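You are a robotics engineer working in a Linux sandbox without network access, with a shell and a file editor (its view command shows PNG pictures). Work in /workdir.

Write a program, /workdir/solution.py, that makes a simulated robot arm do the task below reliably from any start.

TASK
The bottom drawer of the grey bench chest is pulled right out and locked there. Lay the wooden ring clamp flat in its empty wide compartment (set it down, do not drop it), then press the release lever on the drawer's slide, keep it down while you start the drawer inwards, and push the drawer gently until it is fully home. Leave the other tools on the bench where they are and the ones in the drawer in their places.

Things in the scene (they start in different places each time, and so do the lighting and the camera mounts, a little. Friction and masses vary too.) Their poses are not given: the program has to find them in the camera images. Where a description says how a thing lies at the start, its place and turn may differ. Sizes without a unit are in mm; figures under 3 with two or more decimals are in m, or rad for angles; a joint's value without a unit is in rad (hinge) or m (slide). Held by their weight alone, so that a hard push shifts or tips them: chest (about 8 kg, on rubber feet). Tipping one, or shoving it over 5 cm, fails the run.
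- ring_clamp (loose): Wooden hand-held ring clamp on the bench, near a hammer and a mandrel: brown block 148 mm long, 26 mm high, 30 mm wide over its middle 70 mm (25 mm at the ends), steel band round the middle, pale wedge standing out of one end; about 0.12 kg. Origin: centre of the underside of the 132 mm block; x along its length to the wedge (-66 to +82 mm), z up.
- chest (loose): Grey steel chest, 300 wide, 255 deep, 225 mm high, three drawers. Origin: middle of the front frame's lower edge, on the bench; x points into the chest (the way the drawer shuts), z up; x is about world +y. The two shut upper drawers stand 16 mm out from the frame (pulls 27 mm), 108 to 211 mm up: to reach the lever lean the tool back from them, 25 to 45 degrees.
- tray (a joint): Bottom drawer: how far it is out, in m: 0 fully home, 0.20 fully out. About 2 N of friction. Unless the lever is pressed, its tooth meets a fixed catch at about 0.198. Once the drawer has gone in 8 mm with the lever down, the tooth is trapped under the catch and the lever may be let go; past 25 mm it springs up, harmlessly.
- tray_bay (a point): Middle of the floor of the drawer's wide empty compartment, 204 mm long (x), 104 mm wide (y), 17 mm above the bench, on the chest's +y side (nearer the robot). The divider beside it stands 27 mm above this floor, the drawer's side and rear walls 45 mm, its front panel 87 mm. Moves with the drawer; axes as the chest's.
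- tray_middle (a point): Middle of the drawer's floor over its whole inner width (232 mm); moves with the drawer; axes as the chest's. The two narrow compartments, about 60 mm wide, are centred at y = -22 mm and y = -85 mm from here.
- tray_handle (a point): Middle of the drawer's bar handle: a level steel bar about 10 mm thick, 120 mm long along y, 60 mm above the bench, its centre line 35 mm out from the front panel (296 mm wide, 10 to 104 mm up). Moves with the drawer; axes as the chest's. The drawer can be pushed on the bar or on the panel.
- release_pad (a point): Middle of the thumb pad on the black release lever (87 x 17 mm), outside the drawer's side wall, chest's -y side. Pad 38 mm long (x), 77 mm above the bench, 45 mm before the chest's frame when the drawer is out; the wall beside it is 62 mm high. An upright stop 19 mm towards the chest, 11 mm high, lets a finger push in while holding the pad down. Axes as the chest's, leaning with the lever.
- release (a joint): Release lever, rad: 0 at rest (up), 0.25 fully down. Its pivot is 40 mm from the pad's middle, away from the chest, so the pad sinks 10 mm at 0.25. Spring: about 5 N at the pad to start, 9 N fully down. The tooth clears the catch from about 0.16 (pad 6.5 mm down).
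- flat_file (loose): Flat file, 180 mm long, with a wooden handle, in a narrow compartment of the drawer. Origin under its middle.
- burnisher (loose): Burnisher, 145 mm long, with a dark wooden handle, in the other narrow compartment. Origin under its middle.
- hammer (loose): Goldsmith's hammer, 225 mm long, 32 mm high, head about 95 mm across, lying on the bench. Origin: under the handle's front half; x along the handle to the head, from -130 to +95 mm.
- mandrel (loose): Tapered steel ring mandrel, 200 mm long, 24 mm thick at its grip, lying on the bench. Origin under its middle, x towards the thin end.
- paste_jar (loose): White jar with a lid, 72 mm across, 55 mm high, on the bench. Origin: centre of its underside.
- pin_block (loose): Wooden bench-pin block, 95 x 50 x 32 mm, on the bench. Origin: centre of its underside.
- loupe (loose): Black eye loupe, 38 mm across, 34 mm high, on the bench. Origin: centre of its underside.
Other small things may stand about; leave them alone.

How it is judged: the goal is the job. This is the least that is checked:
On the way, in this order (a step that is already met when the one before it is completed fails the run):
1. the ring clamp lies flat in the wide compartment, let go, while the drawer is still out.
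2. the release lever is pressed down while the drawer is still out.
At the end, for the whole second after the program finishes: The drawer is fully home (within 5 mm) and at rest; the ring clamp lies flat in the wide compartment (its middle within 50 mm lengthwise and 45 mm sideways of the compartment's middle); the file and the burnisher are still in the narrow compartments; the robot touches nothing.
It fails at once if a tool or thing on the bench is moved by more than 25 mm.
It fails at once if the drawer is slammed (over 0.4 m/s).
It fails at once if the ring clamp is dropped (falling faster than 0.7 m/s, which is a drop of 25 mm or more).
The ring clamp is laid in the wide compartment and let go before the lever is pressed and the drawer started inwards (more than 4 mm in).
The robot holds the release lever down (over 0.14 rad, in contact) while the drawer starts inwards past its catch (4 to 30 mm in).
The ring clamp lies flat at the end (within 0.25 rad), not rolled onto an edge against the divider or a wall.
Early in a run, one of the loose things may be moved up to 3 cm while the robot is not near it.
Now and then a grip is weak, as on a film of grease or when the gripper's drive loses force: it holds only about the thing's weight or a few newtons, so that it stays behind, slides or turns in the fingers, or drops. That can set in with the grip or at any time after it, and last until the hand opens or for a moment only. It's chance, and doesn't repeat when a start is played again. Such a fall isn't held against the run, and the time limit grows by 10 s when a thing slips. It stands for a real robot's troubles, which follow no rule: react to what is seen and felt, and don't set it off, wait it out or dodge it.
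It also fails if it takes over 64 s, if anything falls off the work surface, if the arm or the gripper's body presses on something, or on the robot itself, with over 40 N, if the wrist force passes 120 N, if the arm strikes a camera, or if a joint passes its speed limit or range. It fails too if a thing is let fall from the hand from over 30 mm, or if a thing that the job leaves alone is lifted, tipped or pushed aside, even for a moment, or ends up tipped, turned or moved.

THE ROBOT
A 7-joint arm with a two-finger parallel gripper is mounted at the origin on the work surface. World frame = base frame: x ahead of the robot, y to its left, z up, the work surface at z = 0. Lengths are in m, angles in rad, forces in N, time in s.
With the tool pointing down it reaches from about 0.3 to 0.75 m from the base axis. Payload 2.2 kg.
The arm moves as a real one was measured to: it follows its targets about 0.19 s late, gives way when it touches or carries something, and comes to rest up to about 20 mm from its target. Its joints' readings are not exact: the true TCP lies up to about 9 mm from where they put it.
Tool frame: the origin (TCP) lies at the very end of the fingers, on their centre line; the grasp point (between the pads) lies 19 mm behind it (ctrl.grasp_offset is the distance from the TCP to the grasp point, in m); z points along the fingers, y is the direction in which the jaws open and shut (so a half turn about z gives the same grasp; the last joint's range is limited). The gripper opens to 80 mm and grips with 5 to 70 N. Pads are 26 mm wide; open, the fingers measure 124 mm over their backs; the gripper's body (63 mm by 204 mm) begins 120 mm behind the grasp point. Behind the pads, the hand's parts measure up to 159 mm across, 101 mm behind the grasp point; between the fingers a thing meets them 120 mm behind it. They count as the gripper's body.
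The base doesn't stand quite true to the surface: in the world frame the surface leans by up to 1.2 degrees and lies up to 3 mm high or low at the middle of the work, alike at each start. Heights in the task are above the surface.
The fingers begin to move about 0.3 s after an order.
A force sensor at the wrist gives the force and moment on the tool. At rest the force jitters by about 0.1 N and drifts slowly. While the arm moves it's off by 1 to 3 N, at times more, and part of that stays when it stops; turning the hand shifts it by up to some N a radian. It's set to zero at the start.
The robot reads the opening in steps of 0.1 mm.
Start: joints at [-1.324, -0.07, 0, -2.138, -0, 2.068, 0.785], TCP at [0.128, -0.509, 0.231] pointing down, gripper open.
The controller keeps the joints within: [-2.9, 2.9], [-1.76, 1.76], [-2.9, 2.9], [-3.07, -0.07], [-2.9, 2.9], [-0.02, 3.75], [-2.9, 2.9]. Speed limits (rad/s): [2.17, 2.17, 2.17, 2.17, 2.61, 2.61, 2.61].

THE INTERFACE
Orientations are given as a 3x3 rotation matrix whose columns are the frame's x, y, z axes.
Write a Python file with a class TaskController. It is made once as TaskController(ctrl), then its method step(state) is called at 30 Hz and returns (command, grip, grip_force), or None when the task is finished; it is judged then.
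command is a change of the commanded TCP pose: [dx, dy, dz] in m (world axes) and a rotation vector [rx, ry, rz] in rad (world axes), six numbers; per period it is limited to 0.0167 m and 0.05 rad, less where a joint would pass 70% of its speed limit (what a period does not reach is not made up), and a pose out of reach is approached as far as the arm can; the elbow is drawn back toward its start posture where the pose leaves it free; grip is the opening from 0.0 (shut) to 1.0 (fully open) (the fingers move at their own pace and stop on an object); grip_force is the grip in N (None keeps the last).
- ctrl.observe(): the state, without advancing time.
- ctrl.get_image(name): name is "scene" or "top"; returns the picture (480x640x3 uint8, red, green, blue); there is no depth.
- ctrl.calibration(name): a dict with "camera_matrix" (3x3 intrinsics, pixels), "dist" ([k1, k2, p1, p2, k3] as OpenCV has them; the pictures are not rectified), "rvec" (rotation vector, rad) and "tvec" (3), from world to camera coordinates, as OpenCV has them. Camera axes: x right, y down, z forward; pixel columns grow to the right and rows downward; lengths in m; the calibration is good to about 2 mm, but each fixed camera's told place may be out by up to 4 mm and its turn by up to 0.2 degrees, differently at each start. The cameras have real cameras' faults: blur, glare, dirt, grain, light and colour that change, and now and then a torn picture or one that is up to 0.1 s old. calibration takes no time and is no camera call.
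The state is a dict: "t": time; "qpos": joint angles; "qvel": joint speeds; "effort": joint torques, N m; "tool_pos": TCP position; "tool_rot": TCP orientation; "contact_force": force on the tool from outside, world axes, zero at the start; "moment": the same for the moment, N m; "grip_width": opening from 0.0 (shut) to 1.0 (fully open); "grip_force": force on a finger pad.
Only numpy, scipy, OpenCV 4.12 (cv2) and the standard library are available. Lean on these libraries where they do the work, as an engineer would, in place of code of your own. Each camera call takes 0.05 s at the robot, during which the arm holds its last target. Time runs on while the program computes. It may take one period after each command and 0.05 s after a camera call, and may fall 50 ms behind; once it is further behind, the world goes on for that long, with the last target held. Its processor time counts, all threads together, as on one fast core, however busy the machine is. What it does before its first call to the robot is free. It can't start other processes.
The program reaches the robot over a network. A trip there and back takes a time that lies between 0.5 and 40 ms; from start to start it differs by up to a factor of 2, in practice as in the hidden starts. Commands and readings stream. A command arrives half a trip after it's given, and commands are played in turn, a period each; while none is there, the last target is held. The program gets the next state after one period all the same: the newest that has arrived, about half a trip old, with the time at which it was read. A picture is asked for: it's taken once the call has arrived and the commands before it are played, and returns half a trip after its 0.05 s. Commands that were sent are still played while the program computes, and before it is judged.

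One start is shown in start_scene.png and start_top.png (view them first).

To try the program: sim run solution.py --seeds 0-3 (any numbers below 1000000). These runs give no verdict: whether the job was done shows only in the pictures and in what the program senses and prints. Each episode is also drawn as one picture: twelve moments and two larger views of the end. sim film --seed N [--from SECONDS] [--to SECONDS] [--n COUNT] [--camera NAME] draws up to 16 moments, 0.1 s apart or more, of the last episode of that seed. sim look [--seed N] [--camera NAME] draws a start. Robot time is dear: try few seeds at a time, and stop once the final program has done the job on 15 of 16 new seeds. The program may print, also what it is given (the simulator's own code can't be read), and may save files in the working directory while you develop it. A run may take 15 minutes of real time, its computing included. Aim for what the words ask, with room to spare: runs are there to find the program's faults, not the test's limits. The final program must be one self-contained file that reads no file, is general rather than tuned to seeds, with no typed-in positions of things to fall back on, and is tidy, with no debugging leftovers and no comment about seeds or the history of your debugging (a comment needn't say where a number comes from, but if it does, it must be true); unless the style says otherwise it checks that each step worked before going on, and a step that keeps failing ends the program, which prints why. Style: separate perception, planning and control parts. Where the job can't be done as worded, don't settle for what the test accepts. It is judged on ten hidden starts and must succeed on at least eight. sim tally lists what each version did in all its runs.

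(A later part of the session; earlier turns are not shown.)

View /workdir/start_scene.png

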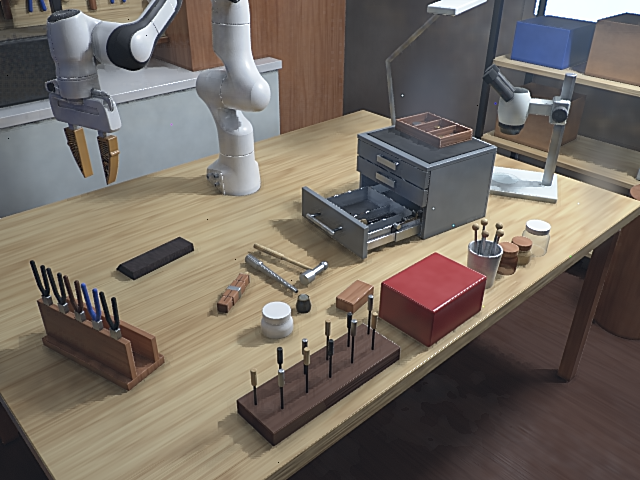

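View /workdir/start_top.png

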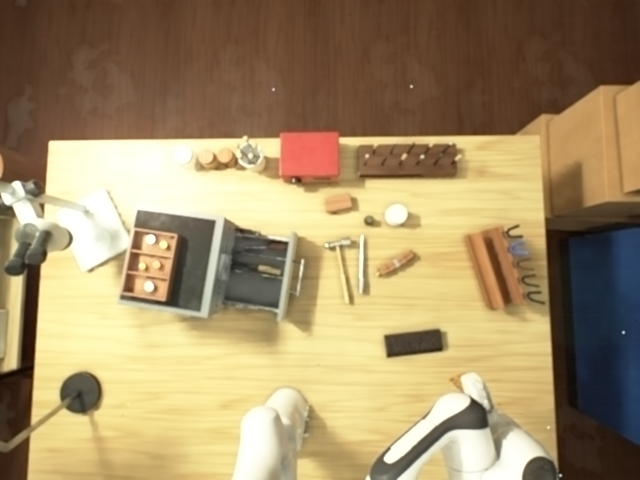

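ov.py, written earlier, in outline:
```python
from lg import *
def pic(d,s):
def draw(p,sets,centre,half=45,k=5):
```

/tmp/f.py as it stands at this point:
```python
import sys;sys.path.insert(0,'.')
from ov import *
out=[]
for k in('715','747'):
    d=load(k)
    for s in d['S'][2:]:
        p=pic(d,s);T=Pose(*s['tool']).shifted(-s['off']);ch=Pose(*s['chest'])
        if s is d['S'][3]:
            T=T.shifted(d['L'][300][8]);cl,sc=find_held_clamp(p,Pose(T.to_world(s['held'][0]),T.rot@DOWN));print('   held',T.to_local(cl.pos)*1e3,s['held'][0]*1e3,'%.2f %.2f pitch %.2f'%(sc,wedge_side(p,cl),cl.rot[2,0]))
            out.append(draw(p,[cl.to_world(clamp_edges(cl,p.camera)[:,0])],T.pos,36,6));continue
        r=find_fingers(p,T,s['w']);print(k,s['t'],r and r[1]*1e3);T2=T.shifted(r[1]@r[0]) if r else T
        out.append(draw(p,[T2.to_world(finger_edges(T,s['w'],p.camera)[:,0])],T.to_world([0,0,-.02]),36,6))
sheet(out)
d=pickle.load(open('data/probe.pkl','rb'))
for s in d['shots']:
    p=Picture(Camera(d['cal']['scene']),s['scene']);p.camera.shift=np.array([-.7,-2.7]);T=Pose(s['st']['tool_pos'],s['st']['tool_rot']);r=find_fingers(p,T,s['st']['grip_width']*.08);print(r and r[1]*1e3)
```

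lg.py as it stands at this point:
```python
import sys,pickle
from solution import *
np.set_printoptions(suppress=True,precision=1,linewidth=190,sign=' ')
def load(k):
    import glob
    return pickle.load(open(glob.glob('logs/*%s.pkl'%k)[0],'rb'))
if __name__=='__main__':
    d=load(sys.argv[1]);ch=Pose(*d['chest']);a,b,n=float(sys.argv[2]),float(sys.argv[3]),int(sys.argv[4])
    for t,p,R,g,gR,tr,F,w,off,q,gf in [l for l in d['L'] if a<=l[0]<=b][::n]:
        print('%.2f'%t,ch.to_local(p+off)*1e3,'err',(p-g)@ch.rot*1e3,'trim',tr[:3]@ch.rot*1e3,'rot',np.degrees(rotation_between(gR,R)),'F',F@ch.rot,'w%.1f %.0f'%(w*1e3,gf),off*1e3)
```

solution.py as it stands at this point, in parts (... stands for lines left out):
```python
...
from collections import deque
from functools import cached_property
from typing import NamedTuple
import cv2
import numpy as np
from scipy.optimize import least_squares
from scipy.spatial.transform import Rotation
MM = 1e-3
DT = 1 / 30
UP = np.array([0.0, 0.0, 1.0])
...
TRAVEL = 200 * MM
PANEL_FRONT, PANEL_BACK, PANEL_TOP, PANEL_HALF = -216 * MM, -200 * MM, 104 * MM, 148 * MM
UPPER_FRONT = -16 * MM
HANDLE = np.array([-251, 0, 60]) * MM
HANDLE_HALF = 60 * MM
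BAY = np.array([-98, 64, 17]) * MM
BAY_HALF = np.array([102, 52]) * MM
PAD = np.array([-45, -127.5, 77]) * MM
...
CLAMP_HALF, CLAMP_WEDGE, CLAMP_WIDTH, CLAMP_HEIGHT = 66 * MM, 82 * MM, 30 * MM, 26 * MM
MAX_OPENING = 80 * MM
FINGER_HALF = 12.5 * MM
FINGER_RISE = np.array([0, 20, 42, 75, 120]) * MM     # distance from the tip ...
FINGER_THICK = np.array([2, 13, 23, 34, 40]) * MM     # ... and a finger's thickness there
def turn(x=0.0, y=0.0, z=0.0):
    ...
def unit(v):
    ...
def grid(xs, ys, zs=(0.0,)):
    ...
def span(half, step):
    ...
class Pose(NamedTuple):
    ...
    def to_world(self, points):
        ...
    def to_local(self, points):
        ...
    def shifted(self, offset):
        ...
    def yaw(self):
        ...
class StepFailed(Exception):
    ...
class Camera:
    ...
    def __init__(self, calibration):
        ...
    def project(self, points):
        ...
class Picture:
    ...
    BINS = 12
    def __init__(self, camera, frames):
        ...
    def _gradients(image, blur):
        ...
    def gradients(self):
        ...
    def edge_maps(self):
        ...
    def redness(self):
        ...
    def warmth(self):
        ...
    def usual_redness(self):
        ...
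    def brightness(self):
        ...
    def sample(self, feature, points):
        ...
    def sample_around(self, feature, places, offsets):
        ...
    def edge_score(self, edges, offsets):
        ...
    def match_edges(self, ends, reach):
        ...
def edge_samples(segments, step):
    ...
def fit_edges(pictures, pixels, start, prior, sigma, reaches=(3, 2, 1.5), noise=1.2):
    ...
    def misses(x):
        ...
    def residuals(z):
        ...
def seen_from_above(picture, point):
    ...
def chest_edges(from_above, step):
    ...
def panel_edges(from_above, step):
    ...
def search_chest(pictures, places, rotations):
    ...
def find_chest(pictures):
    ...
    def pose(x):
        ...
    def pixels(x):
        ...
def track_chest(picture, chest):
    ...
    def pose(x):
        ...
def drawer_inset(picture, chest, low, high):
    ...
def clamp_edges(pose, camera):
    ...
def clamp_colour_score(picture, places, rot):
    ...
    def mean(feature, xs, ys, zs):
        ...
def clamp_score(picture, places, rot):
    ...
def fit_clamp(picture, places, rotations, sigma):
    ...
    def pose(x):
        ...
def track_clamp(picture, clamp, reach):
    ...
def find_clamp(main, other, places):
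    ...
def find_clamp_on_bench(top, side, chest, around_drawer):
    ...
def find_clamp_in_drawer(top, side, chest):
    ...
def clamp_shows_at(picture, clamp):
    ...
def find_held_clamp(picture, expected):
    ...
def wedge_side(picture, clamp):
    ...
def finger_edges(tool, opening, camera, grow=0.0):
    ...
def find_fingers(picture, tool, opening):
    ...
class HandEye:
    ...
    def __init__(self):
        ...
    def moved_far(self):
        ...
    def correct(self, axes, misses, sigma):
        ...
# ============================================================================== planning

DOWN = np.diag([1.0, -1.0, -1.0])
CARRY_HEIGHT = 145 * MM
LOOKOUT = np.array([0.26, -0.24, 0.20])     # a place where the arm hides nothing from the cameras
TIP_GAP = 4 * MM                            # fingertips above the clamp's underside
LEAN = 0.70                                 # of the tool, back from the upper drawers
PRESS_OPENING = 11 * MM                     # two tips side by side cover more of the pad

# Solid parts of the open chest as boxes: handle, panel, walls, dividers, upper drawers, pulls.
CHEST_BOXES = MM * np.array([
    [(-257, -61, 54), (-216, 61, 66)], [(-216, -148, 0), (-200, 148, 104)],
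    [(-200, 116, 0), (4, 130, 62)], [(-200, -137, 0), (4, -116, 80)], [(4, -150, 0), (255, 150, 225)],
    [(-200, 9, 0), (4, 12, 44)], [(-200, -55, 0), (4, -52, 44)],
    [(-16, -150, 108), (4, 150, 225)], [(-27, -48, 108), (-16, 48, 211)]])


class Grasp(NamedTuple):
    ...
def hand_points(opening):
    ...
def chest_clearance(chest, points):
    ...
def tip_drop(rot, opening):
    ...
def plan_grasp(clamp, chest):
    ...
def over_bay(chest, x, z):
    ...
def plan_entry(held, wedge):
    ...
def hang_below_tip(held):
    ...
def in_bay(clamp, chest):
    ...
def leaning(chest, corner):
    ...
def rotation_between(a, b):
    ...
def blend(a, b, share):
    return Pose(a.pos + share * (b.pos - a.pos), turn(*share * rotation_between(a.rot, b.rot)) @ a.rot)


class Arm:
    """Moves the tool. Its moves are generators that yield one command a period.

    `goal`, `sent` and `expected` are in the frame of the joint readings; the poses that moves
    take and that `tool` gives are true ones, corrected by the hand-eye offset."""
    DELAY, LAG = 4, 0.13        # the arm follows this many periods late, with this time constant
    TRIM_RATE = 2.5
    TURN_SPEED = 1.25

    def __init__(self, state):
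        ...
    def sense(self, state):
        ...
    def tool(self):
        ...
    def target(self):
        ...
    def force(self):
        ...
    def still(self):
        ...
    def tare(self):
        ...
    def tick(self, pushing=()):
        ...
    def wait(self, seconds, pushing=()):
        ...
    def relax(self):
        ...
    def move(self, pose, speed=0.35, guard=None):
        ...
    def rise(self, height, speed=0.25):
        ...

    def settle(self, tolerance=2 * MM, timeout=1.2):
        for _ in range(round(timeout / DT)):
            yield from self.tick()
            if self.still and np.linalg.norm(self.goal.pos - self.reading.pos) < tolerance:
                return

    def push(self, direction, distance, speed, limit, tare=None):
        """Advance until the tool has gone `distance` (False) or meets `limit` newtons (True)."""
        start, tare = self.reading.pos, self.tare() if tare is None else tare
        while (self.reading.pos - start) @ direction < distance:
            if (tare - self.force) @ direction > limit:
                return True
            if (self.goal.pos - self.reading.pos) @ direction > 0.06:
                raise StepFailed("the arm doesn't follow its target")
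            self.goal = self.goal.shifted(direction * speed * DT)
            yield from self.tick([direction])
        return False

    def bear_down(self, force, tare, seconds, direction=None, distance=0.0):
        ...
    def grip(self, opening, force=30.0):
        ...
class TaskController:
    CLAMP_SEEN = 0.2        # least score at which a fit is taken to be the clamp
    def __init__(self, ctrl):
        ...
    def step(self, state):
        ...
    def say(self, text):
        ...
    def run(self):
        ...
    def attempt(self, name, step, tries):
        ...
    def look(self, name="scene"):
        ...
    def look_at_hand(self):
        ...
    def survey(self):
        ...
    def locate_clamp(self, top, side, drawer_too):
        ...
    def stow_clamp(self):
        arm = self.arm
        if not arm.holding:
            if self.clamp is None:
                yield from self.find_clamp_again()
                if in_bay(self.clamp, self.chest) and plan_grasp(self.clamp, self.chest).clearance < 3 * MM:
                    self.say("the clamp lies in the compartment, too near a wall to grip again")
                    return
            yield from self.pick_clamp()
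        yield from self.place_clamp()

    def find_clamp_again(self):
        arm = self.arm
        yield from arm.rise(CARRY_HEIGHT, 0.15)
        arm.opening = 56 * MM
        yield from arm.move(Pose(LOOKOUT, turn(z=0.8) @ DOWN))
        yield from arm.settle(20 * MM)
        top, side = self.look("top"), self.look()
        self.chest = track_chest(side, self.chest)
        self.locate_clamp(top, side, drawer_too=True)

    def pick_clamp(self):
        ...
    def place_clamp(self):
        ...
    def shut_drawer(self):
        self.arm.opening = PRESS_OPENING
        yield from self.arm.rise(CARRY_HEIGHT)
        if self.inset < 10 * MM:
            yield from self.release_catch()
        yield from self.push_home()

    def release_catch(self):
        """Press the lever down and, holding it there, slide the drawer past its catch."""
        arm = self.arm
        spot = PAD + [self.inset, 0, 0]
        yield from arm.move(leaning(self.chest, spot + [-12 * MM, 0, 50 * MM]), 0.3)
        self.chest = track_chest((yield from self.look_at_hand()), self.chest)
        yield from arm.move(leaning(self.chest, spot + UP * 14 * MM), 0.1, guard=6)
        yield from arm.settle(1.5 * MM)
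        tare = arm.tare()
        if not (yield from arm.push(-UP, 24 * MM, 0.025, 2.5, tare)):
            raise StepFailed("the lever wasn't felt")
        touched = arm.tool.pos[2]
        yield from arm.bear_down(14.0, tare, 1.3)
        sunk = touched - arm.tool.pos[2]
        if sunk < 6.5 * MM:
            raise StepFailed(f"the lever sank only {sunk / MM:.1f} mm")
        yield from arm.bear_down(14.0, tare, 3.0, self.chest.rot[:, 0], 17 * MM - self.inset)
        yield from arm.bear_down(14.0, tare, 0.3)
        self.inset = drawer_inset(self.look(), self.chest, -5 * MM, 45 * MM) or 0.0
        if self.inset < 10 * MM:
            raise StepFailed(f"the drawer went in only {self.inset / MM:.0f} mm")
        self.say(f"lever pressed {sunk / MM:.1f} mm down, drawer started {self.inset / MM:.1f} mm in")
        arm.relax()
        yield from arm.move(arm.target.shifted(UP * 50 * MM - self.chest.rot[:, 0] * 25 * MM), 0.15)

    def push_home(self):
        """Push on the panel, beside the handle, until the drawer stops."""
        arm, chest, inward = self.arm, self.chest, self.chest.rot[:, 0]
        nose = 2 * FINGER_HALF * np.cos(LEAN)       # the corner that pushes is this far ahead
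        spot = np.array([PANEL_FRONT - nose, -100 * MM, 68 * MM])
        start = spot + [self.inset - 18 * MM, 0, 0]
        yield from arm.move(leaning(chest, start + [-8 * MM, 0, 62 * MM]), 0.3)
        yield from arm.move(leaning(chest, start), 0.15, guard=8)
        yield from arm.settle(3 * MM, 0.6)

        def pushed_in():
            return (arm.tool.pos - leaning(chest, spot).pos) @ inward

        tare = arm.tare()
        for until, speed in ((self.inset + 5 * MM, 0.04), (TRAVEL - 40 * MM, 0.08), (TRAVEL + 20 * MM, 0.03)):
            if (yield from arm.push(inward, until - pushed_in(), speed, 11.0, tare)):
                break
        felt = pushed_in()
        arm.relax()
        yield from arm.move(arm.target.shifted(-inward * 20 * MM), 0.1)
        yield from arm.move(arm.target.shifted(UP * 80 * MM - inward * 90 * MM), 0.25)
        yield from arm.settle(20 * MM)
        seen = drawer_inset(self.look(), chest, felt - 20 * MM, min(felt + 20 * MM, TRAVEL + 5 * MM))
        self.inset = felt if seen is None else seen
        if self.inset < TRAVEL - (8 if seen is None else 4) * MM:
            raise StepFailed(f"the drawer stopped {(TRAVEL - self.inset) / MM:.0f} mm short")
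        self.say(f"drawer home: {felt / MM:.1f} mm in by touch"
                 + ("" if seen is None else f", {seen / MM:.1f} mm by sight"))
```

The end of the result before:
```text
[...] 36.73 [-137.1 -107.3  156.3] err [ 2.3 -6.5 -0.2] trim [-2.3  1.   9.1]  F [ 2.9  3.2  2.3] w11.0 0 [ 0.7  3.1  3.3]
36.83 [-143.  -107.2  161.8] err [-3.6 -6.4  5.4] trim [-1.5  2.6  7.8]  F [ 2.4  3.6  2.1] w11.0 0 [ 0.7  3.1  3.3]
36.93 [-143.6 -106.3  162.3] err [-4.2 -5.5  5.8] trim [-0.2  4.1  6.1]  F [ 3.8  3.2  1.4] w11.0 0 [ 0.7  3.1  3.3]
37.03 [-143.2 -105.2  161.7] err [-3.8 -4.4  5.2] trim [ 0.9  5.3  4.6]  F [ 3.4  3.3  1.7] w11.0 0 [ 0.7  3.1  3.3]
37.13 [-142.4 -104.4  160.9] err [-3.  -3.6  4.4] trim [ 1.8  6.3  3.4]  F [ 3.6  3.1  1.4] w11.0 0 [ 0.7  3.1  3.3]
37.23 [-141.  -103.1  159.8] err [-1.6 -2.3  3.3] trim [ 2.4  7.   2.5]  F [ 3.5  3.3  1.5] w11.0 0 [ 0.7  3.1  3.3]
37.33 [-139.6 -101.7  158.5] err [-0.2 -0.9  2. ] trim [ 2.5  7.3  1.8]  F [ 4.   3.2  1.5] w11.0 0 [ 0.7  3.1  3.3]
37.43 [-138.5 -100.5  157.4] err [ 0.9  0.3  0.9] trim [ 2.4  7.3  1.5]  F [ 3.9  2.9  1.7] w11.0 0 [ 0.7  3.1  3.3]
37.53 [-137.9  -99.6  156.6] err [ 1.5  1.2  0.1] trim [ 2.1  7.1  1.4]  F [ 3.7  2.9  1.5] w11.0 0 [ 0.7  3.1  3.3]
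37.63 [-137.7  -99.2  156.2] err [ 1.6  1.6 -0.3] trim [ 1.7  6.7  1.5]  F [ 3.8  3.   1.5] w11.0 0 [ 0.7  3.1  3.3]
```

```bash
cd /workdir; cat > /tmp/f.py <<'E'
import sys;sys.path.insert(0,'.')
from ov import *
out=[];d=load('349');ch=Pose(*d['chest'])
for s in d['S'][1:]:
    p=pic(d,s);T=Pose(*s['tool']);print(s['t'],drawer_inset(p,ch,-.005,.21)*1e3)
    pts=ch.to_world(np.array([[-64,-136,77],[-45,-136,77],[-26,-136,77],[-26,-136,88],[-85,-136,70],[0,-136,77]])*MM)
    out.append(draw(p,[pts,T.to_world(grid([-.0125,.0125],[-.0055,.0055]))],ch.to_world(PAD),25,12))
sheet(out,3)
E
python3 /tmp/f.py;python3 lg.py 349 11.6 12.4 1 | sed 's/trim \[[^]]*\]//';python3 lg.py 349 18.2 24.8 4 | sed 's/trim \[[^]]*\]//' | cut -c1-130
```

View /tmp/a.png

```text
0.0167 -5.199785243688202
6.575 0.16875217357122888
11.7917 -0.5310317723023902
13.8667 1.797069326867442
19.2167 2.559772630162359
21.2667 2.8055593416139915
26.6417 2.51834090021919
28.1583 18.173039829464727
37.7 198.072506516425
11.62 [ -41.8 -127.6   76.8] err [ 1.3 -0.5 39.8]  rot [ 0.8 -0.   0.1] F [  1.8   7.4  19.3] w11.0 9 [ 0.9  2.8  2.6]
11.66 [ -41.8 -127.6   76.7] err [ 1.3 -0.5 40.3]  rot [ 0.8 -0.   0.1] F [  1.6   7.4  20. ] w11.0 9 [ 0.9  2.8  2.6]
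11.69 [ -41.8 -127.6   76.7] err [ 1.3 -0.5 41. ]  rot [ 0.8 -0.   0.1] F [  1.7   7.7  19.9] w11.0 9 [ 0.9  2.8  2.6]
11.72 [ -41.8 -127.6   76.6] err [ 1.3 -0.5 41.5]  rot [ 0.8  0.   0.1] F [  1.7   7.6  20.3] w11.0 9 [ 0.9  2.8  2.6]
11.76 [ -41.8 -127.6   76.4] err [ 1.3 -0.5 42.1]  rot [ 0.8  0.   0.1] F [  1.7   7.5  20.6] w11.0 9 [ 0.9  2.8  2.6]
11.79 [ -41.8 -127.6   76.3] err [-0.   0.  -0.2]  rot [ 0.8  0.   0.1] F [  1.8   7.5  20.5] w11.0 9 [ 0.9  2.8  2.6]
12.07 [ -38.4 -128.1   70.4] err [ 3.3 -0.5 -6.8]  rot [ 0.9  0.1  0.1] F [  2.1   9.3  22.1] w11.0 10 [ 0.9  2.8  2.6]
12.10 [ -38.3 -128.1   70.4] err [ 3.4 -0.5 -7.8]  rot [ 0.9  0.1  0.1] F [  2.1   9.6  21.9] w11.0 10 [ 0.9  2.8  2.6]
12.13 [ -38.4 -128.1   70.4] err [ 3.3 -0.5 -9. ]  rot [ 0.9  0.1  0.1] F [  2.1   9.8  22. ] w11.0 10 [ 0.9  2.8  2.6]
12.17 [ -38.4 -128.2   70.6] err [  3.3  -0.6 -10.4]  rot [ 0.9  0.1  0.1] F [  2.5  10.2  20.4] w11.0 10 [ 0.9  2.8  2.6]
12.20 [ -38.5 -128.5   71.3] err [  3.2  -0.9 -11.4]  rot [ 0.9  0.   0.1] F [  4.1   9.4  15.3] w11.0 7 [ 0.9  2.8  2.6]
12.23 [ -38.4 -128.9   72.5] err [  3.3  -1.3 -11.9]  rot [ 0.9 -0.1  0.1] F [ 5.6  7.6  8. ] w11.0 4 [ 0.9  2.8  2.6]
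12.27 [ -38.3 -129.6   74.2] err [  3.4  -2.  -12.1]  rot [ 0.8 -0.3  0.1] F [ 4.7  6.4  6.7] w11.0 3 [ 0.9  2.8  2.6]
12.30 [ -38.2 -130.5   76.3] err [  3.4  -2.8 -11.9]  rot [ 0.8 -0.4  0.1] F [ 4.   5.5  6.6] w11.0 3 [ 0.9  2.8  2.6]
12.33 [ -38.4 -131.5   78.7] err [  3.3  -3.8 -11.3]  rot [ 0.7 -0.6  0.1] F [ 4.1  4.1  3.1] w11.0 1 [ 0.9  2.8  2.6]
12.37 [ -38.7 -132.4   80.8] err [  2.9  -4.7 -10.9]  rot [ 0.6 -0.8  0. ] F [ 4.   3.5  1.6] w11.0 0 [ 0.9  2.8  2.6]
12.40 [ -39.4 -133.3   82.5] err [  2.2  -5.6 -10.7]  rot [ 0.5 -0.9 -0.1] F [ 3.6  2.9  2. ] w11.0 0 [ 0.9  2.8  2.6]
18.22 [ -34.8 -128.9   72.9] err [ 1.1 -1.8 21.8]  rot [ 0.4 -0.4 -0.1] F [  1.8   3.8  11.6] w11.0 5 [ 0.9  3.7  4. ]
18.35 [ -34.8 -128.9   72.7] err [ 1.2 -1.7 24.3]  rot [ 0.4 -0.4 -0.1] F [  1.8   3.7  12.8] w11.0 5 [ 0.9  3.7  4. ]
18.48 [ -34.6 -128.9   72.5] err [ 1.3 -1.7 26.7]  rot [ 0.4 -0.4 -0.1] F [  1.8   4.   14. ] w11.0 6 [ 0.9  3.7  4. ]
18.62 [ -34.4 -128.9   72.2] err [ 1.6 -1.7 29.2]  rot [ 0.5 -0.4 -0.1] F [  1.8   3.9  15.1] w11.0 6 [ 0.9  3.7  4. ]
18.75 [ -34.2 -128.8   72.1] err [ 1.8 -1.7 31.7]  rot [ 0.5 -0.4 -0.1] F [  1.7   3.9  16.5] w11.0 7 [ 0.9  3.7  4. ]
18.88 [ -34.2 -128.8   71.9] err [ 1.9 -1.7 34.2]  rot [ 0.6 -0.4 -0.1] F [  1.7   4.   17.7] w11.0 8 [ 0.9  3.7  4. ]
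19.02 [ -34.2 -128.8   71.7] err [ 1.9 -1.8 36.7]  rot [ 0.6 -0.4 -0.1] F [  1.7   4.2  18.9] w11.0 8 [ 0.9  3.7  4. ]
19.15 [ -34.2 -128.8   71.6] err [ 1.9 -1.8 39.2]  rot [ 0.6 -0.4 -0.1] F [  1.6   4.3  20. ] w11.0 9 [ 0.9  3.7  4. ]
19.53 [ -34.4 -128.8   71.3] err [-0.1  0.1 -2. ]  rot [ 0.7 -0.3 -0.1] F [  1.7   4.9  22.2] w11.0 10 [ 0.9  3.7  4. ]
19.67 [ -34.3 -129.5   73.1] err [-0.1 -0.6 -6.5]  rot [ 0.7 -0.5 -0.1] F [  2.8   6.4  10.1] w11.0 4 [ 0.9  3.7  4. ]
19.80 [ -34.1 -130.4   77.8] err [ 0.  -1.5 -9.1]  rot [ 0.6 -0.8 -0.1] F [ 2.4  5.2  6.6] w11.0 3 [ 0.9  3.7  4. ]
19.93 [ -34.4 -130.9   80.8] err [ -0.3  -2.  -10.4]  rot [ 0.4 -0.8 -0.2] F [ 3.8  3.5  1.9] w11.0 0 [ 0.9  3.7  4. ]
20.07 [ -34.7 -131.1   81.9] err [  0.1  -2.2 -14.2]  rot [ 0.2 -0.8 -0.3] F [ 3.7  3.5  1.3] w11.0 0 [ 0.9  3.7  4. ]
20.20 [ -34.9 -131.2   83.7] err [  2.   -2.9 -27.4]  rot [ 0.  -0.7 -0.4] F [ 4.   3.2  1.3] w11.0 0 [ 0.9  3.7  4. ]
20.33 [ -34.  -130.2   90. ] err [  5.3  -2.5 -37.4]  rot [ 0.  -0.5 -0.3] F [ 3.6  3.1  0.4] w11.0 0 [ 0.9  3.7  4. ]
20.47 [ -32.9 -129.3  104.4] err [  7.5  -1.8 -30.7]  rot [ 0.  -0.4 -0.1] F [ 3.5  2.8  0.2] w11.0 0 [ 0.9  3.7  4. ]
20.60 [ -34.4 -128.7  121.7] err [  6.1  -1.2 -13.3]  rot [-0.1 -0.4 -0. ] F [ 3.4  3.7  1.8] w11.0 0 [ 0.9  3.7  4. ]
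20.73 [ -36.8 -128.5  132.7] err [ 3.7 -1.  -2.4]  rot [-0.2 -0.6 -0.1] F [ 3.7  3.2  2.5] w11.0 0 [ 0.9  3.7  4. ]
20.87 [ -38.5 -127.8  134.3] err [ 1.9 -0.3 -0.7]  rot [-0.2 -0.5 -0.1] F [ 3.5  3.1  1.1] w11.0 0 [ 0.9  3.7  4. ]
21.00 [ -40.  -126.8  133.8] err [ 0.5  0.7 -1.2]  rot [-0.2 -0.3 -0.1] F [ 3.9  3.1  1.4] w11.0 0 [ 0.9  3.7  4. ]
21.13 [ -40.8 -126.2  133.6] err [-0.4  1.3 -1.5]  rot [-0.2 -0.2 -0.1] F [ 3.7  3.1  1.4] w11.0 0 [ 0.9  3.7  4. ]
21.27 [ -41.6 -125.5  132.8] err [-0.8  1.8 -1.2]  rot [-0.2 -0.1 -0.1] F [ 3.7  2.8  1.3] w11.0 0 [ 0.7  3.1  3.3]
21.64 [ -41.5 -125.   132.8] err [-2.9  2.3  5.5]  rot [-0.2 -0.  -0.1] F [ 3.8  2.9  1.6] w11.0 0 [ 0.7  3.1  3.3]
21.77 [ -41.5 -125.   132.8] err [-6.8  2.4 17.1]  rot [-0.2 -0.  -0.1] F [ 3.7  2.9  1.6] w11.0 0 [ 0.7  3.1  3.3]
21.91 [ -40.9 -123.8  130.5] err [-10.1   3.7  26.4]  rot [-0.1  0.2 -0. ] F [ 3.3  3.5  2.2] w11.0 0 [ 0.7  3.1  3.3]
22.04 [ -37.8 -120.6  122.7] err [-9.3  6.9 25.3]  rot [ 0.   1.   0.1] F [ 3.5  2.9  1.8] w11.0 0 [ 0.7  3.1  3.3]
22.18 [ -34.  -119.5  111.1] err [-5.6  8.  14. ]  rot [-0.   1.5  0.1] F [ 4.1  3.   1. ] w11.0 0 [ 0.7  3.1  3.3]
22.31 [ -32.5 -120.2  102.8] err [-4.1  7.3  5.7]  rot [-0.2  1.6 -0.1] F [ 1.6  2.9  2. ] w11.0 1 [ 0.7  3.1  3.3]
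22.44 [ -32.8 -120.8  100.5] err [-4.3  6.7  3.5]  rot [-0.3  1.6 -0.2] F [ 3.3  2.9  1.5] w11.0 0 [ 0.7  3.1  3.3]
22.57 [ -31.5 -121.9   99.5] err [-3.1  5.6  2.5]  rot [-0.4  1.4 -0.1] F [ 3.3  3.2  1.5] w11.0 0 [ 0.7  3.1  3.3]
22.71 [ -30.7 -123.6   98.4] err [-2.2  3.9  1.3]  rot [-0.5  1.1 -0.1] F [ 3.   3.4  1.2] w11.0 0 [ 0.7  3.1  3.3]
22.84 [ -29.9 -125.1   97.3] err [-1.4  2.4  0.2]  rot [-0.5  0.9 -0. ] F [ 3.4  3.1  1.4] w11.0 0 [ 0.7  3.1  3.3]
22.98 [ -29.2 -126.5   96.4] err [-0.8  1.  -0.6]  rot [-0.5  0.7  0.1] F [ 3.4  3.1  1.4] w11.0 0 [ 0.7  3.1  3.3]
23.11 [ -28.9 -127.4   96. ] err [-0.5  0.1 -1.1]  rot [-0.5  0.6  0.1] F [ 3.7  3.3  1.3] w11.0 0 [ 0.7  3.1  3.3]
23.24 [ -28.9 -127.8   95.8] err [-0.4 -0.3  0.1]  rot [-0.5  0.5  0.2] F [ 3.6  3.2  1.4] w11.0 0 [ 0.7  3.1  3.3]
23.38 [ -28.9 -128.    95.8] err [-0.4 -0.6  2.8]  rot [-0.5  0.4  0.2] F [ 3.6  3.3  1.6] w11.0 0 [ 0.7  3.1  3.3]
23.51 [ -28.9 -128.5   95. ] err [-0.4 -1.   4.7]  rot [-0.5  0.3  0.3] F [ 3.8  2.9  1.7] w11.0 0 [ 0.7  3.1  3.3]
23.64 [ -28.8 -128.7   92.8] err [-0.2 -1.2  5.1]  rot [-0.5  0.2  0.3] F [ 3.9  3.3  1.6] w11.0 0 [ 0.7  3.1  3.3]
23.77 [ -28.8 -128.7   89.7] err [-0.2 -1.2  4.7]  rot [-0.6  0.1  0.4] F [ 3.7  3.   1.6] w11.0 0 [ 0.7  3.1  3.3]
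23.91 [ -29.  -128.5   86.5] err [-0.4 -1.1  4.1]  rot [-0.6  0.1  0.4] F [ 3.8  3.2  1.4] w11.0 0 [ 0.7  3.1  3.3]
24.04 [ -29.1 -128.5   83.6] err [-0.4 -1.1  3.9]  rot [-0.6  0.1  0.4] F [ 4.   3.   1.4] w11.0 0 [ 0.7  3.1  3.3]
24.18 [ -28.9 -128.7   81. ] err [-0.2 -1.3  4. ]  rot [-0.5  0.1  0.4] F [ 3.9  3.2  2. ] w11.0 0 [ 0.7  3.1  3.3]
24.31 [ -28.5 -128.9   79. ] err [ 0.2 -1.6  4.6]  rot [-0.3  0.   0.4] F [ 3.2  3.4  3.5] w11.0 1 [ 0.7  3.1  3.3]
24.44 [ -28.  -129.2   78.8] err [ 0.7 -1.8  7.1]  rot [-0.2 -0.   0.3] F [ 2.8  4.1  4. ] w11.0 1 [ 0.7  3.1  3.3]
24.57 [ -27.9 -129.2   78.3] err [ 0.9 -1.9  9.3]  rot [-0.1 -0.1  0.3] F [ 2.3  4.4  5.3] w11.0 2 [ 0.7  3.1  3.3]
24.71 [ -27.8 -129.1   77.5] err [ 1.  -1.8 11.1]  rot [-0.  -0.1  0.3] F [ 2.8  4.2  5.7] w11.0 2 [ 0.7  3.1  3.3]
```

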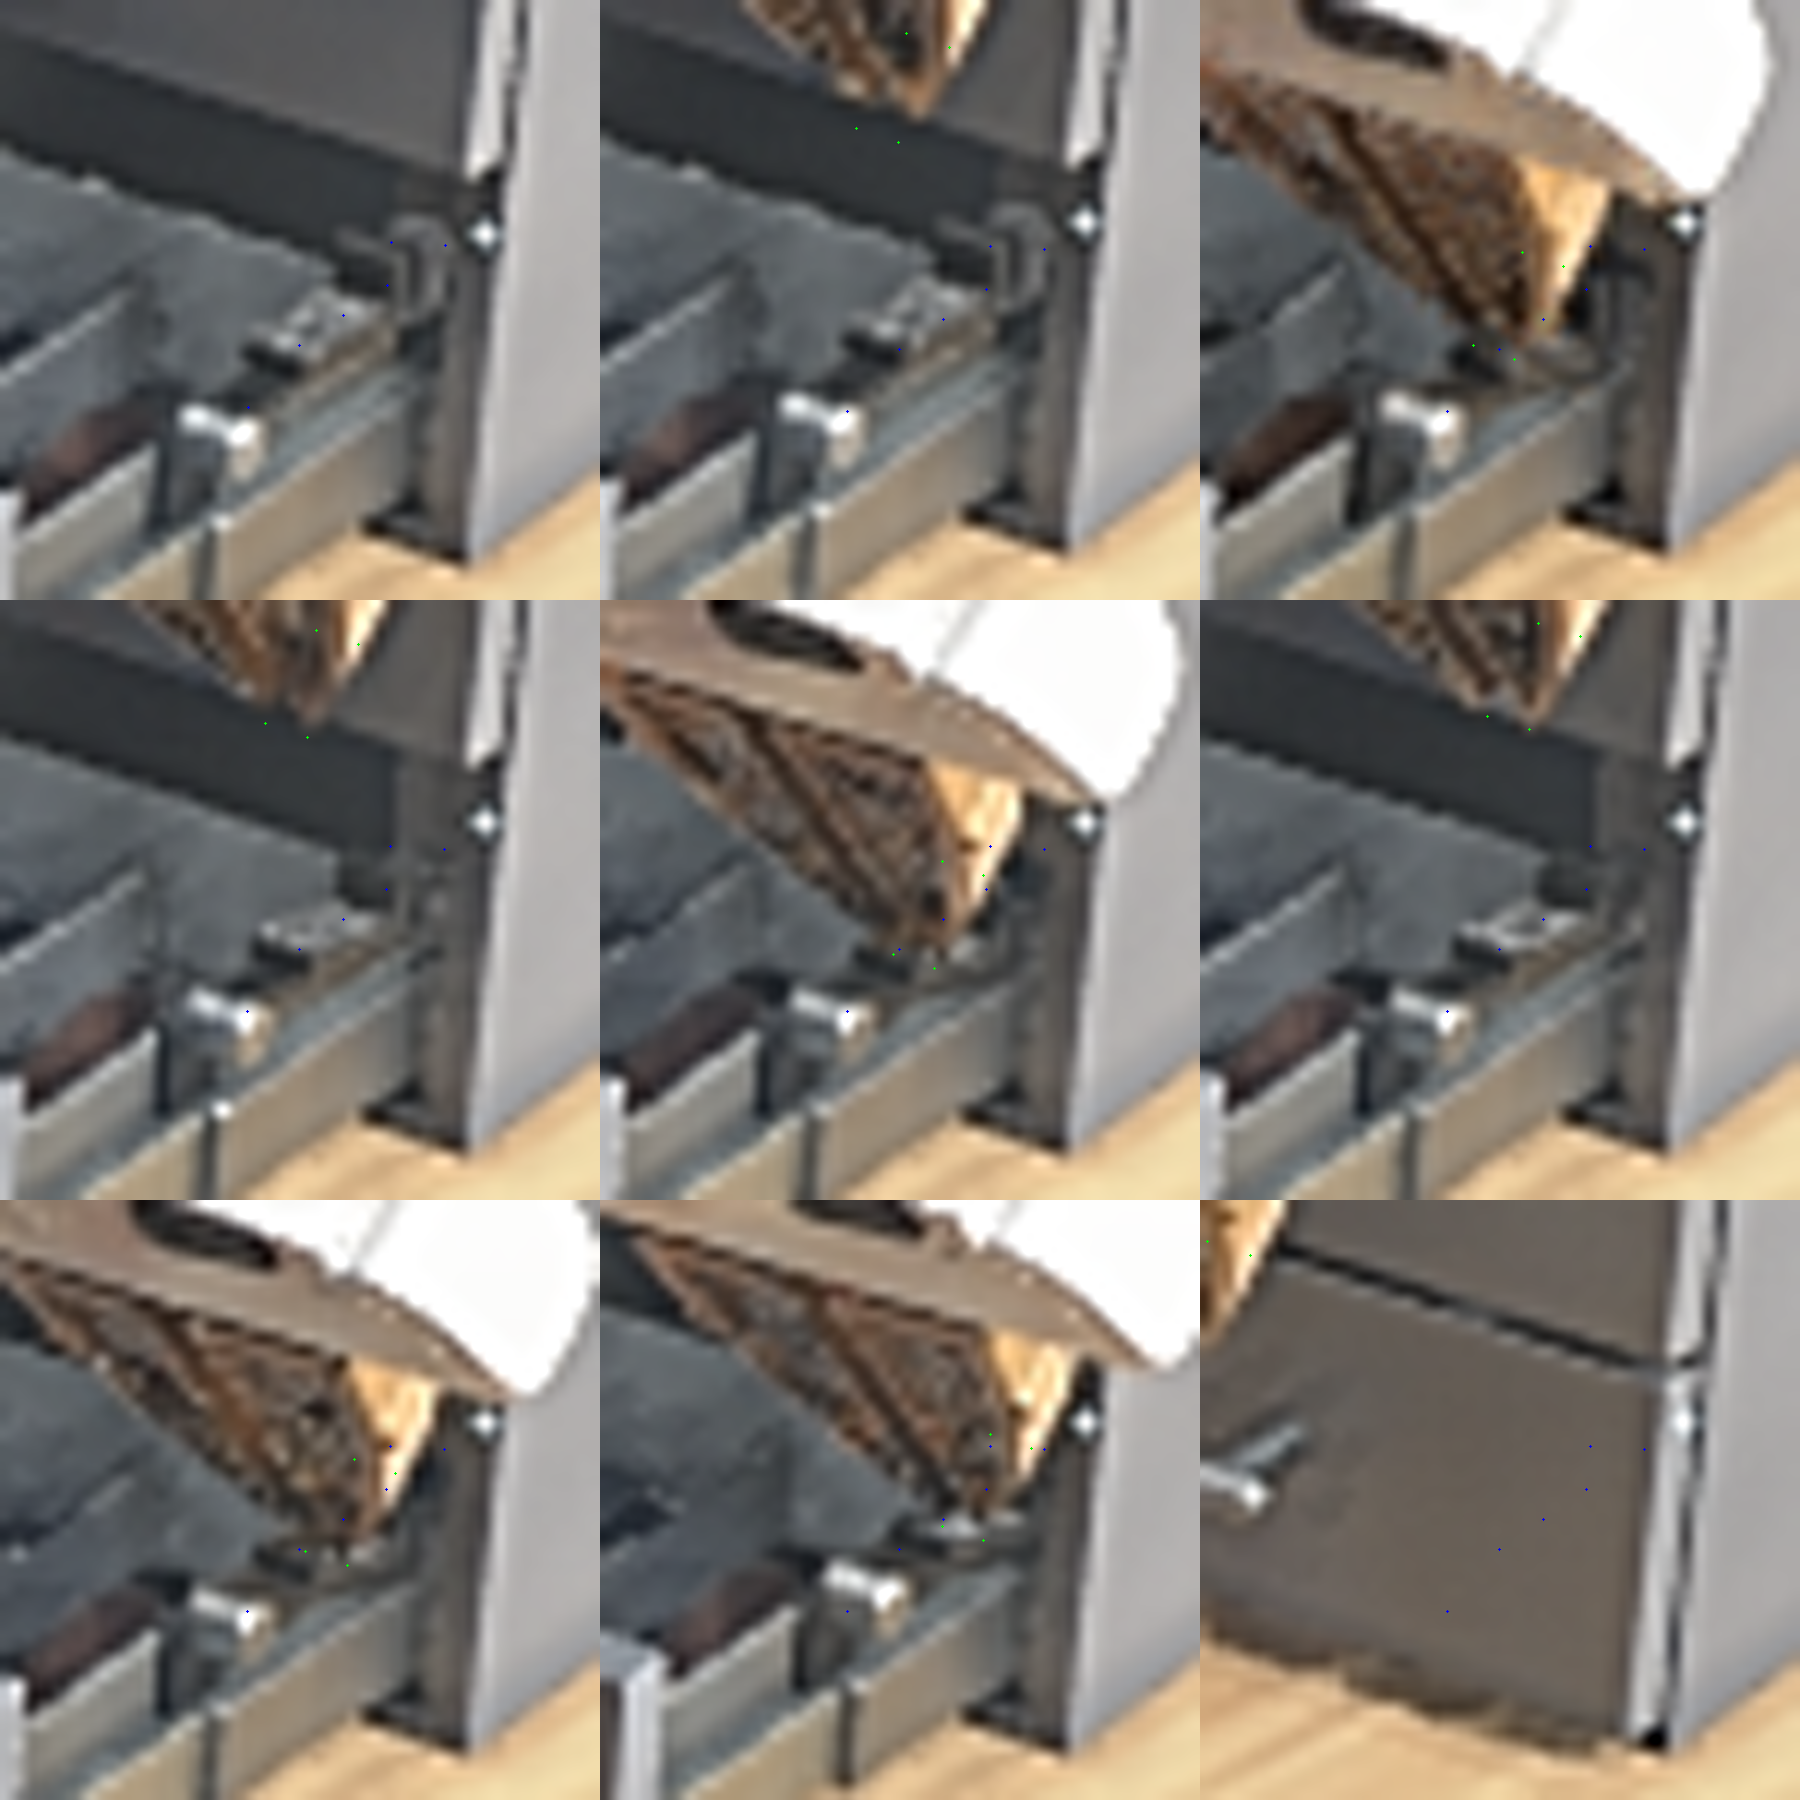

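```bash
cd /workdir; python3 - <<'E'
s=open('solution.py').read()
a=s.index('    def release_catch');b=s.index('    def push_home')
s=s[:a]+'''    def release_catch(self):
        """Press the lever down and, holding it there, slide the drawer past its catch."""
        arm = self.arm
        spot = PAD + [self.inset - 2 * MM, 0, 0]
        yield from arm.move(leaning(self.chest, spot + [-20 * MM, 0, 45 * MM]), 0.3)
        self.chest = track_chest((yield from self.look_at_hand()), self.chest)
        yield from arm.move(leaning(self.chest, spot + [-2 * MM, 0, 11 * MM]), 0.08, guard=6)
        yield from arm.move(leaning(self.chest, spot + [0, 0, 9 * MM]))
        yield from arm.settle(1.5 * MM)
        tare = arm.tare()
        if not (yield from arm.push(-UP, 22 * MM, 0.025, 2.0, tare)):
            raise StepFailed("the lever wasn't felt")
        touched = arm.tool.pos[2]

        def sunk():
            return touched - arm.tool.pos[2] - (arm.force - tare)[2] * arm.GIVE

        # The tooth rubs on the catch part of the way down, which takes more than the spring's force.
        yield from arm.push(-UP, 20 * MM, 0.04, 30.0, tare, enough=lambda: sunk() > 8 * MM)
        yield from arm.bear_down(HOLD_FORCE, tare, 0.5)
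        depth = sunk()
        if depth < (6.5 if self.inset < 1.5 * MM else 2) * MM:
            self.inset = drawer_inset(self.look(), self.chest, -5 * MM, 45 * MM) or 0.0
            raise StepFailed(f"the lever sank only {depth / MM:.1f} mm")
        yield from arm.bear_down(HOLD_FORCE, tare, 3.0, self.chest.rot[:, 0], 14 * MM - self.inset)
        yield from arm.bear_down(HOLD_FORCE, tare, 0.3)
        self.inset = drawer_inset(self.look(), self.chest, -5 * MM, 45 * MM) or 0.0
        if self.inset < STARTED:
            raise StepFailed(f"the drawer went in only {self.inset / MM:.0f} mm")
        self.say(f"lever pressed {depth / MM:.1f} mm down, drawer started {self.inset / MM:.1f} mm in")
        arm.relax()
        yield from arm.move(arm.target.shifted(UP * 55 * MM - self.chest.rot[:, 0] * 40 * MM), 0.15)

'''+s[b:]
s=s.replace("if self.inset < 10 * MM:\n            yield from self.release","if self.inset < STARTED:\n            yield from self.release")
s=s.replace('''cover more of the pad
''','''cover more of the pad
HOLD_FORCE = 15.0                           # keeps the lever fully down
STARTED = 10 * MM                           # this far in, the tooth is trapped under the catch
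''')
s=s.replace('''    TURN_SPEED = 1.25
''','''    TURN_SPEED = 1.25
    GIVE = 0.15 * MM            # per newton, how far the readings move on while the tips stay put
''')
s=s.replace('''limit, tare=None):
        """Advance until the tool has gone `distance` (False) or meets `limit` newtons (True)."""''','''limit, tare=None, enough=lambda: False):
        """Advance by `distance`, or until `enough()`; True if `limit` newtons stop the tool first."""''')
s=s.replace("@ direction < distance:\n            if (tare","@ direction < distance and not enough():\n            if (tare")
s=s.replace("@ direction > 0.06:","@ direction > 0.1:")
s=s.replace('''        self.arm.opening = PRESS_OPENING
        yield from self.arm.rise(CARRY_HEIGHT)
''','''        arm = self.arm
        arm.opening = PRESS_OPENING
        if arm.target.pos[2] < CARRY_HEIGHT - 20 * MM:
            yield from arm.move(arm.target.shifted(-70 * MM * arm.target.rot[:, 2]), 0.12)
''')
open('solution.py','w').write(s)
E
cat solution.py devtail.py > dev.py; sim run dev.py --seeds 0-3
```

```text
seed 0: ran (40.88 s, 0.59 s of it while the program computed)
  peaks (forces smoothed over 0.04 s; joint_speed as a share of its limit): {'wrist_N': 25.46, 'joint_speed': 0.53}
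  printed:
    /workdir/logs/r218363446.pkl
      9.4 s  gripped the clamp, 28.0 mm across
     20.2 s  laid the clamp in the compartment (+0.7 mm from the expected height)
     29.2 s  lever pressed 10.6 mm down, drawer started 18.3 mm in
     39.0 s  drawer home: 200.9 mm in by touch, 201.0 mm by sight
     39.0 s  done
seed 1: ran (40.85 s, 0.49 s of it while the program computed)
  peaks (forces smoothed over 0.04 s; joint_speed as a share of its limit): {'wrist_N': 25.51, 'joint_speed': 0.52}
  printed:
    /workdir/logs/r218363610.pkl
     10.1 s  gripped the clamp, 27.8 mm across
     20.9 s  laid the clamp in the compartment (+1.0 mm from the expected height)
     29.2 s  lever pressed 11.4 mm down, drawer started 17.6 mm in
     39.0 s  drawer home: 197.8 mm in by touch, 197.7 mm by sight
     39.0 s  done
seed 2: ran (42.93 s, 0.47 s of it while the program computed)
  peaks (forces smoothed over 0.04 s; joint_speed as a share of its limit): {'wrist_N': 26.05, 'joint_speed': 0.49}
  printed:
    /workdir/logs/r218363492.pkl
     10.8 s  gripped the clamp, 27.8 mm across
     22.0 s  laid the clamp in the compartment (+2.1 mm from the expected height)
     31.3 s  lever pressed 12.3 mm down, drawer started 17.1 mm in
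     41.0 s  drawer home: 199.9 mm in by touch, 200.2 mm by sight
     41.0 s  done
seed 3: stopped at 64.00 s: out of time (64.0 s, 2.22 s of it while the program computed)
  peaks (forces smoothed over 0.04 s; joint_speed as a share of its limit): {'wrist_N': 29.36, 'joint_speed': 0.71}
  printed:
    /workdir/logs/r218363400.pkl
     13.3 s  stowing the clamp: the fingers shut to 0 mm, not on the clamp
     31.4 s  stowing the clamp: the fingers shut to 0 mm, not on the clamp
     48.7 s  stowing the clamp: the fingers shut to 0 mm, not on the clamp
seed 0 drawn, picture: /workdir/pics/film_20_0.png
seed 1 drawn, picture: /workdir/pics/film_20_1.png
seed 2 drawn, picture: /workdir/pics/film_20_2.png
seed 3 drawn, picture: /workdir/pics/film_20_3.png
4 run
```

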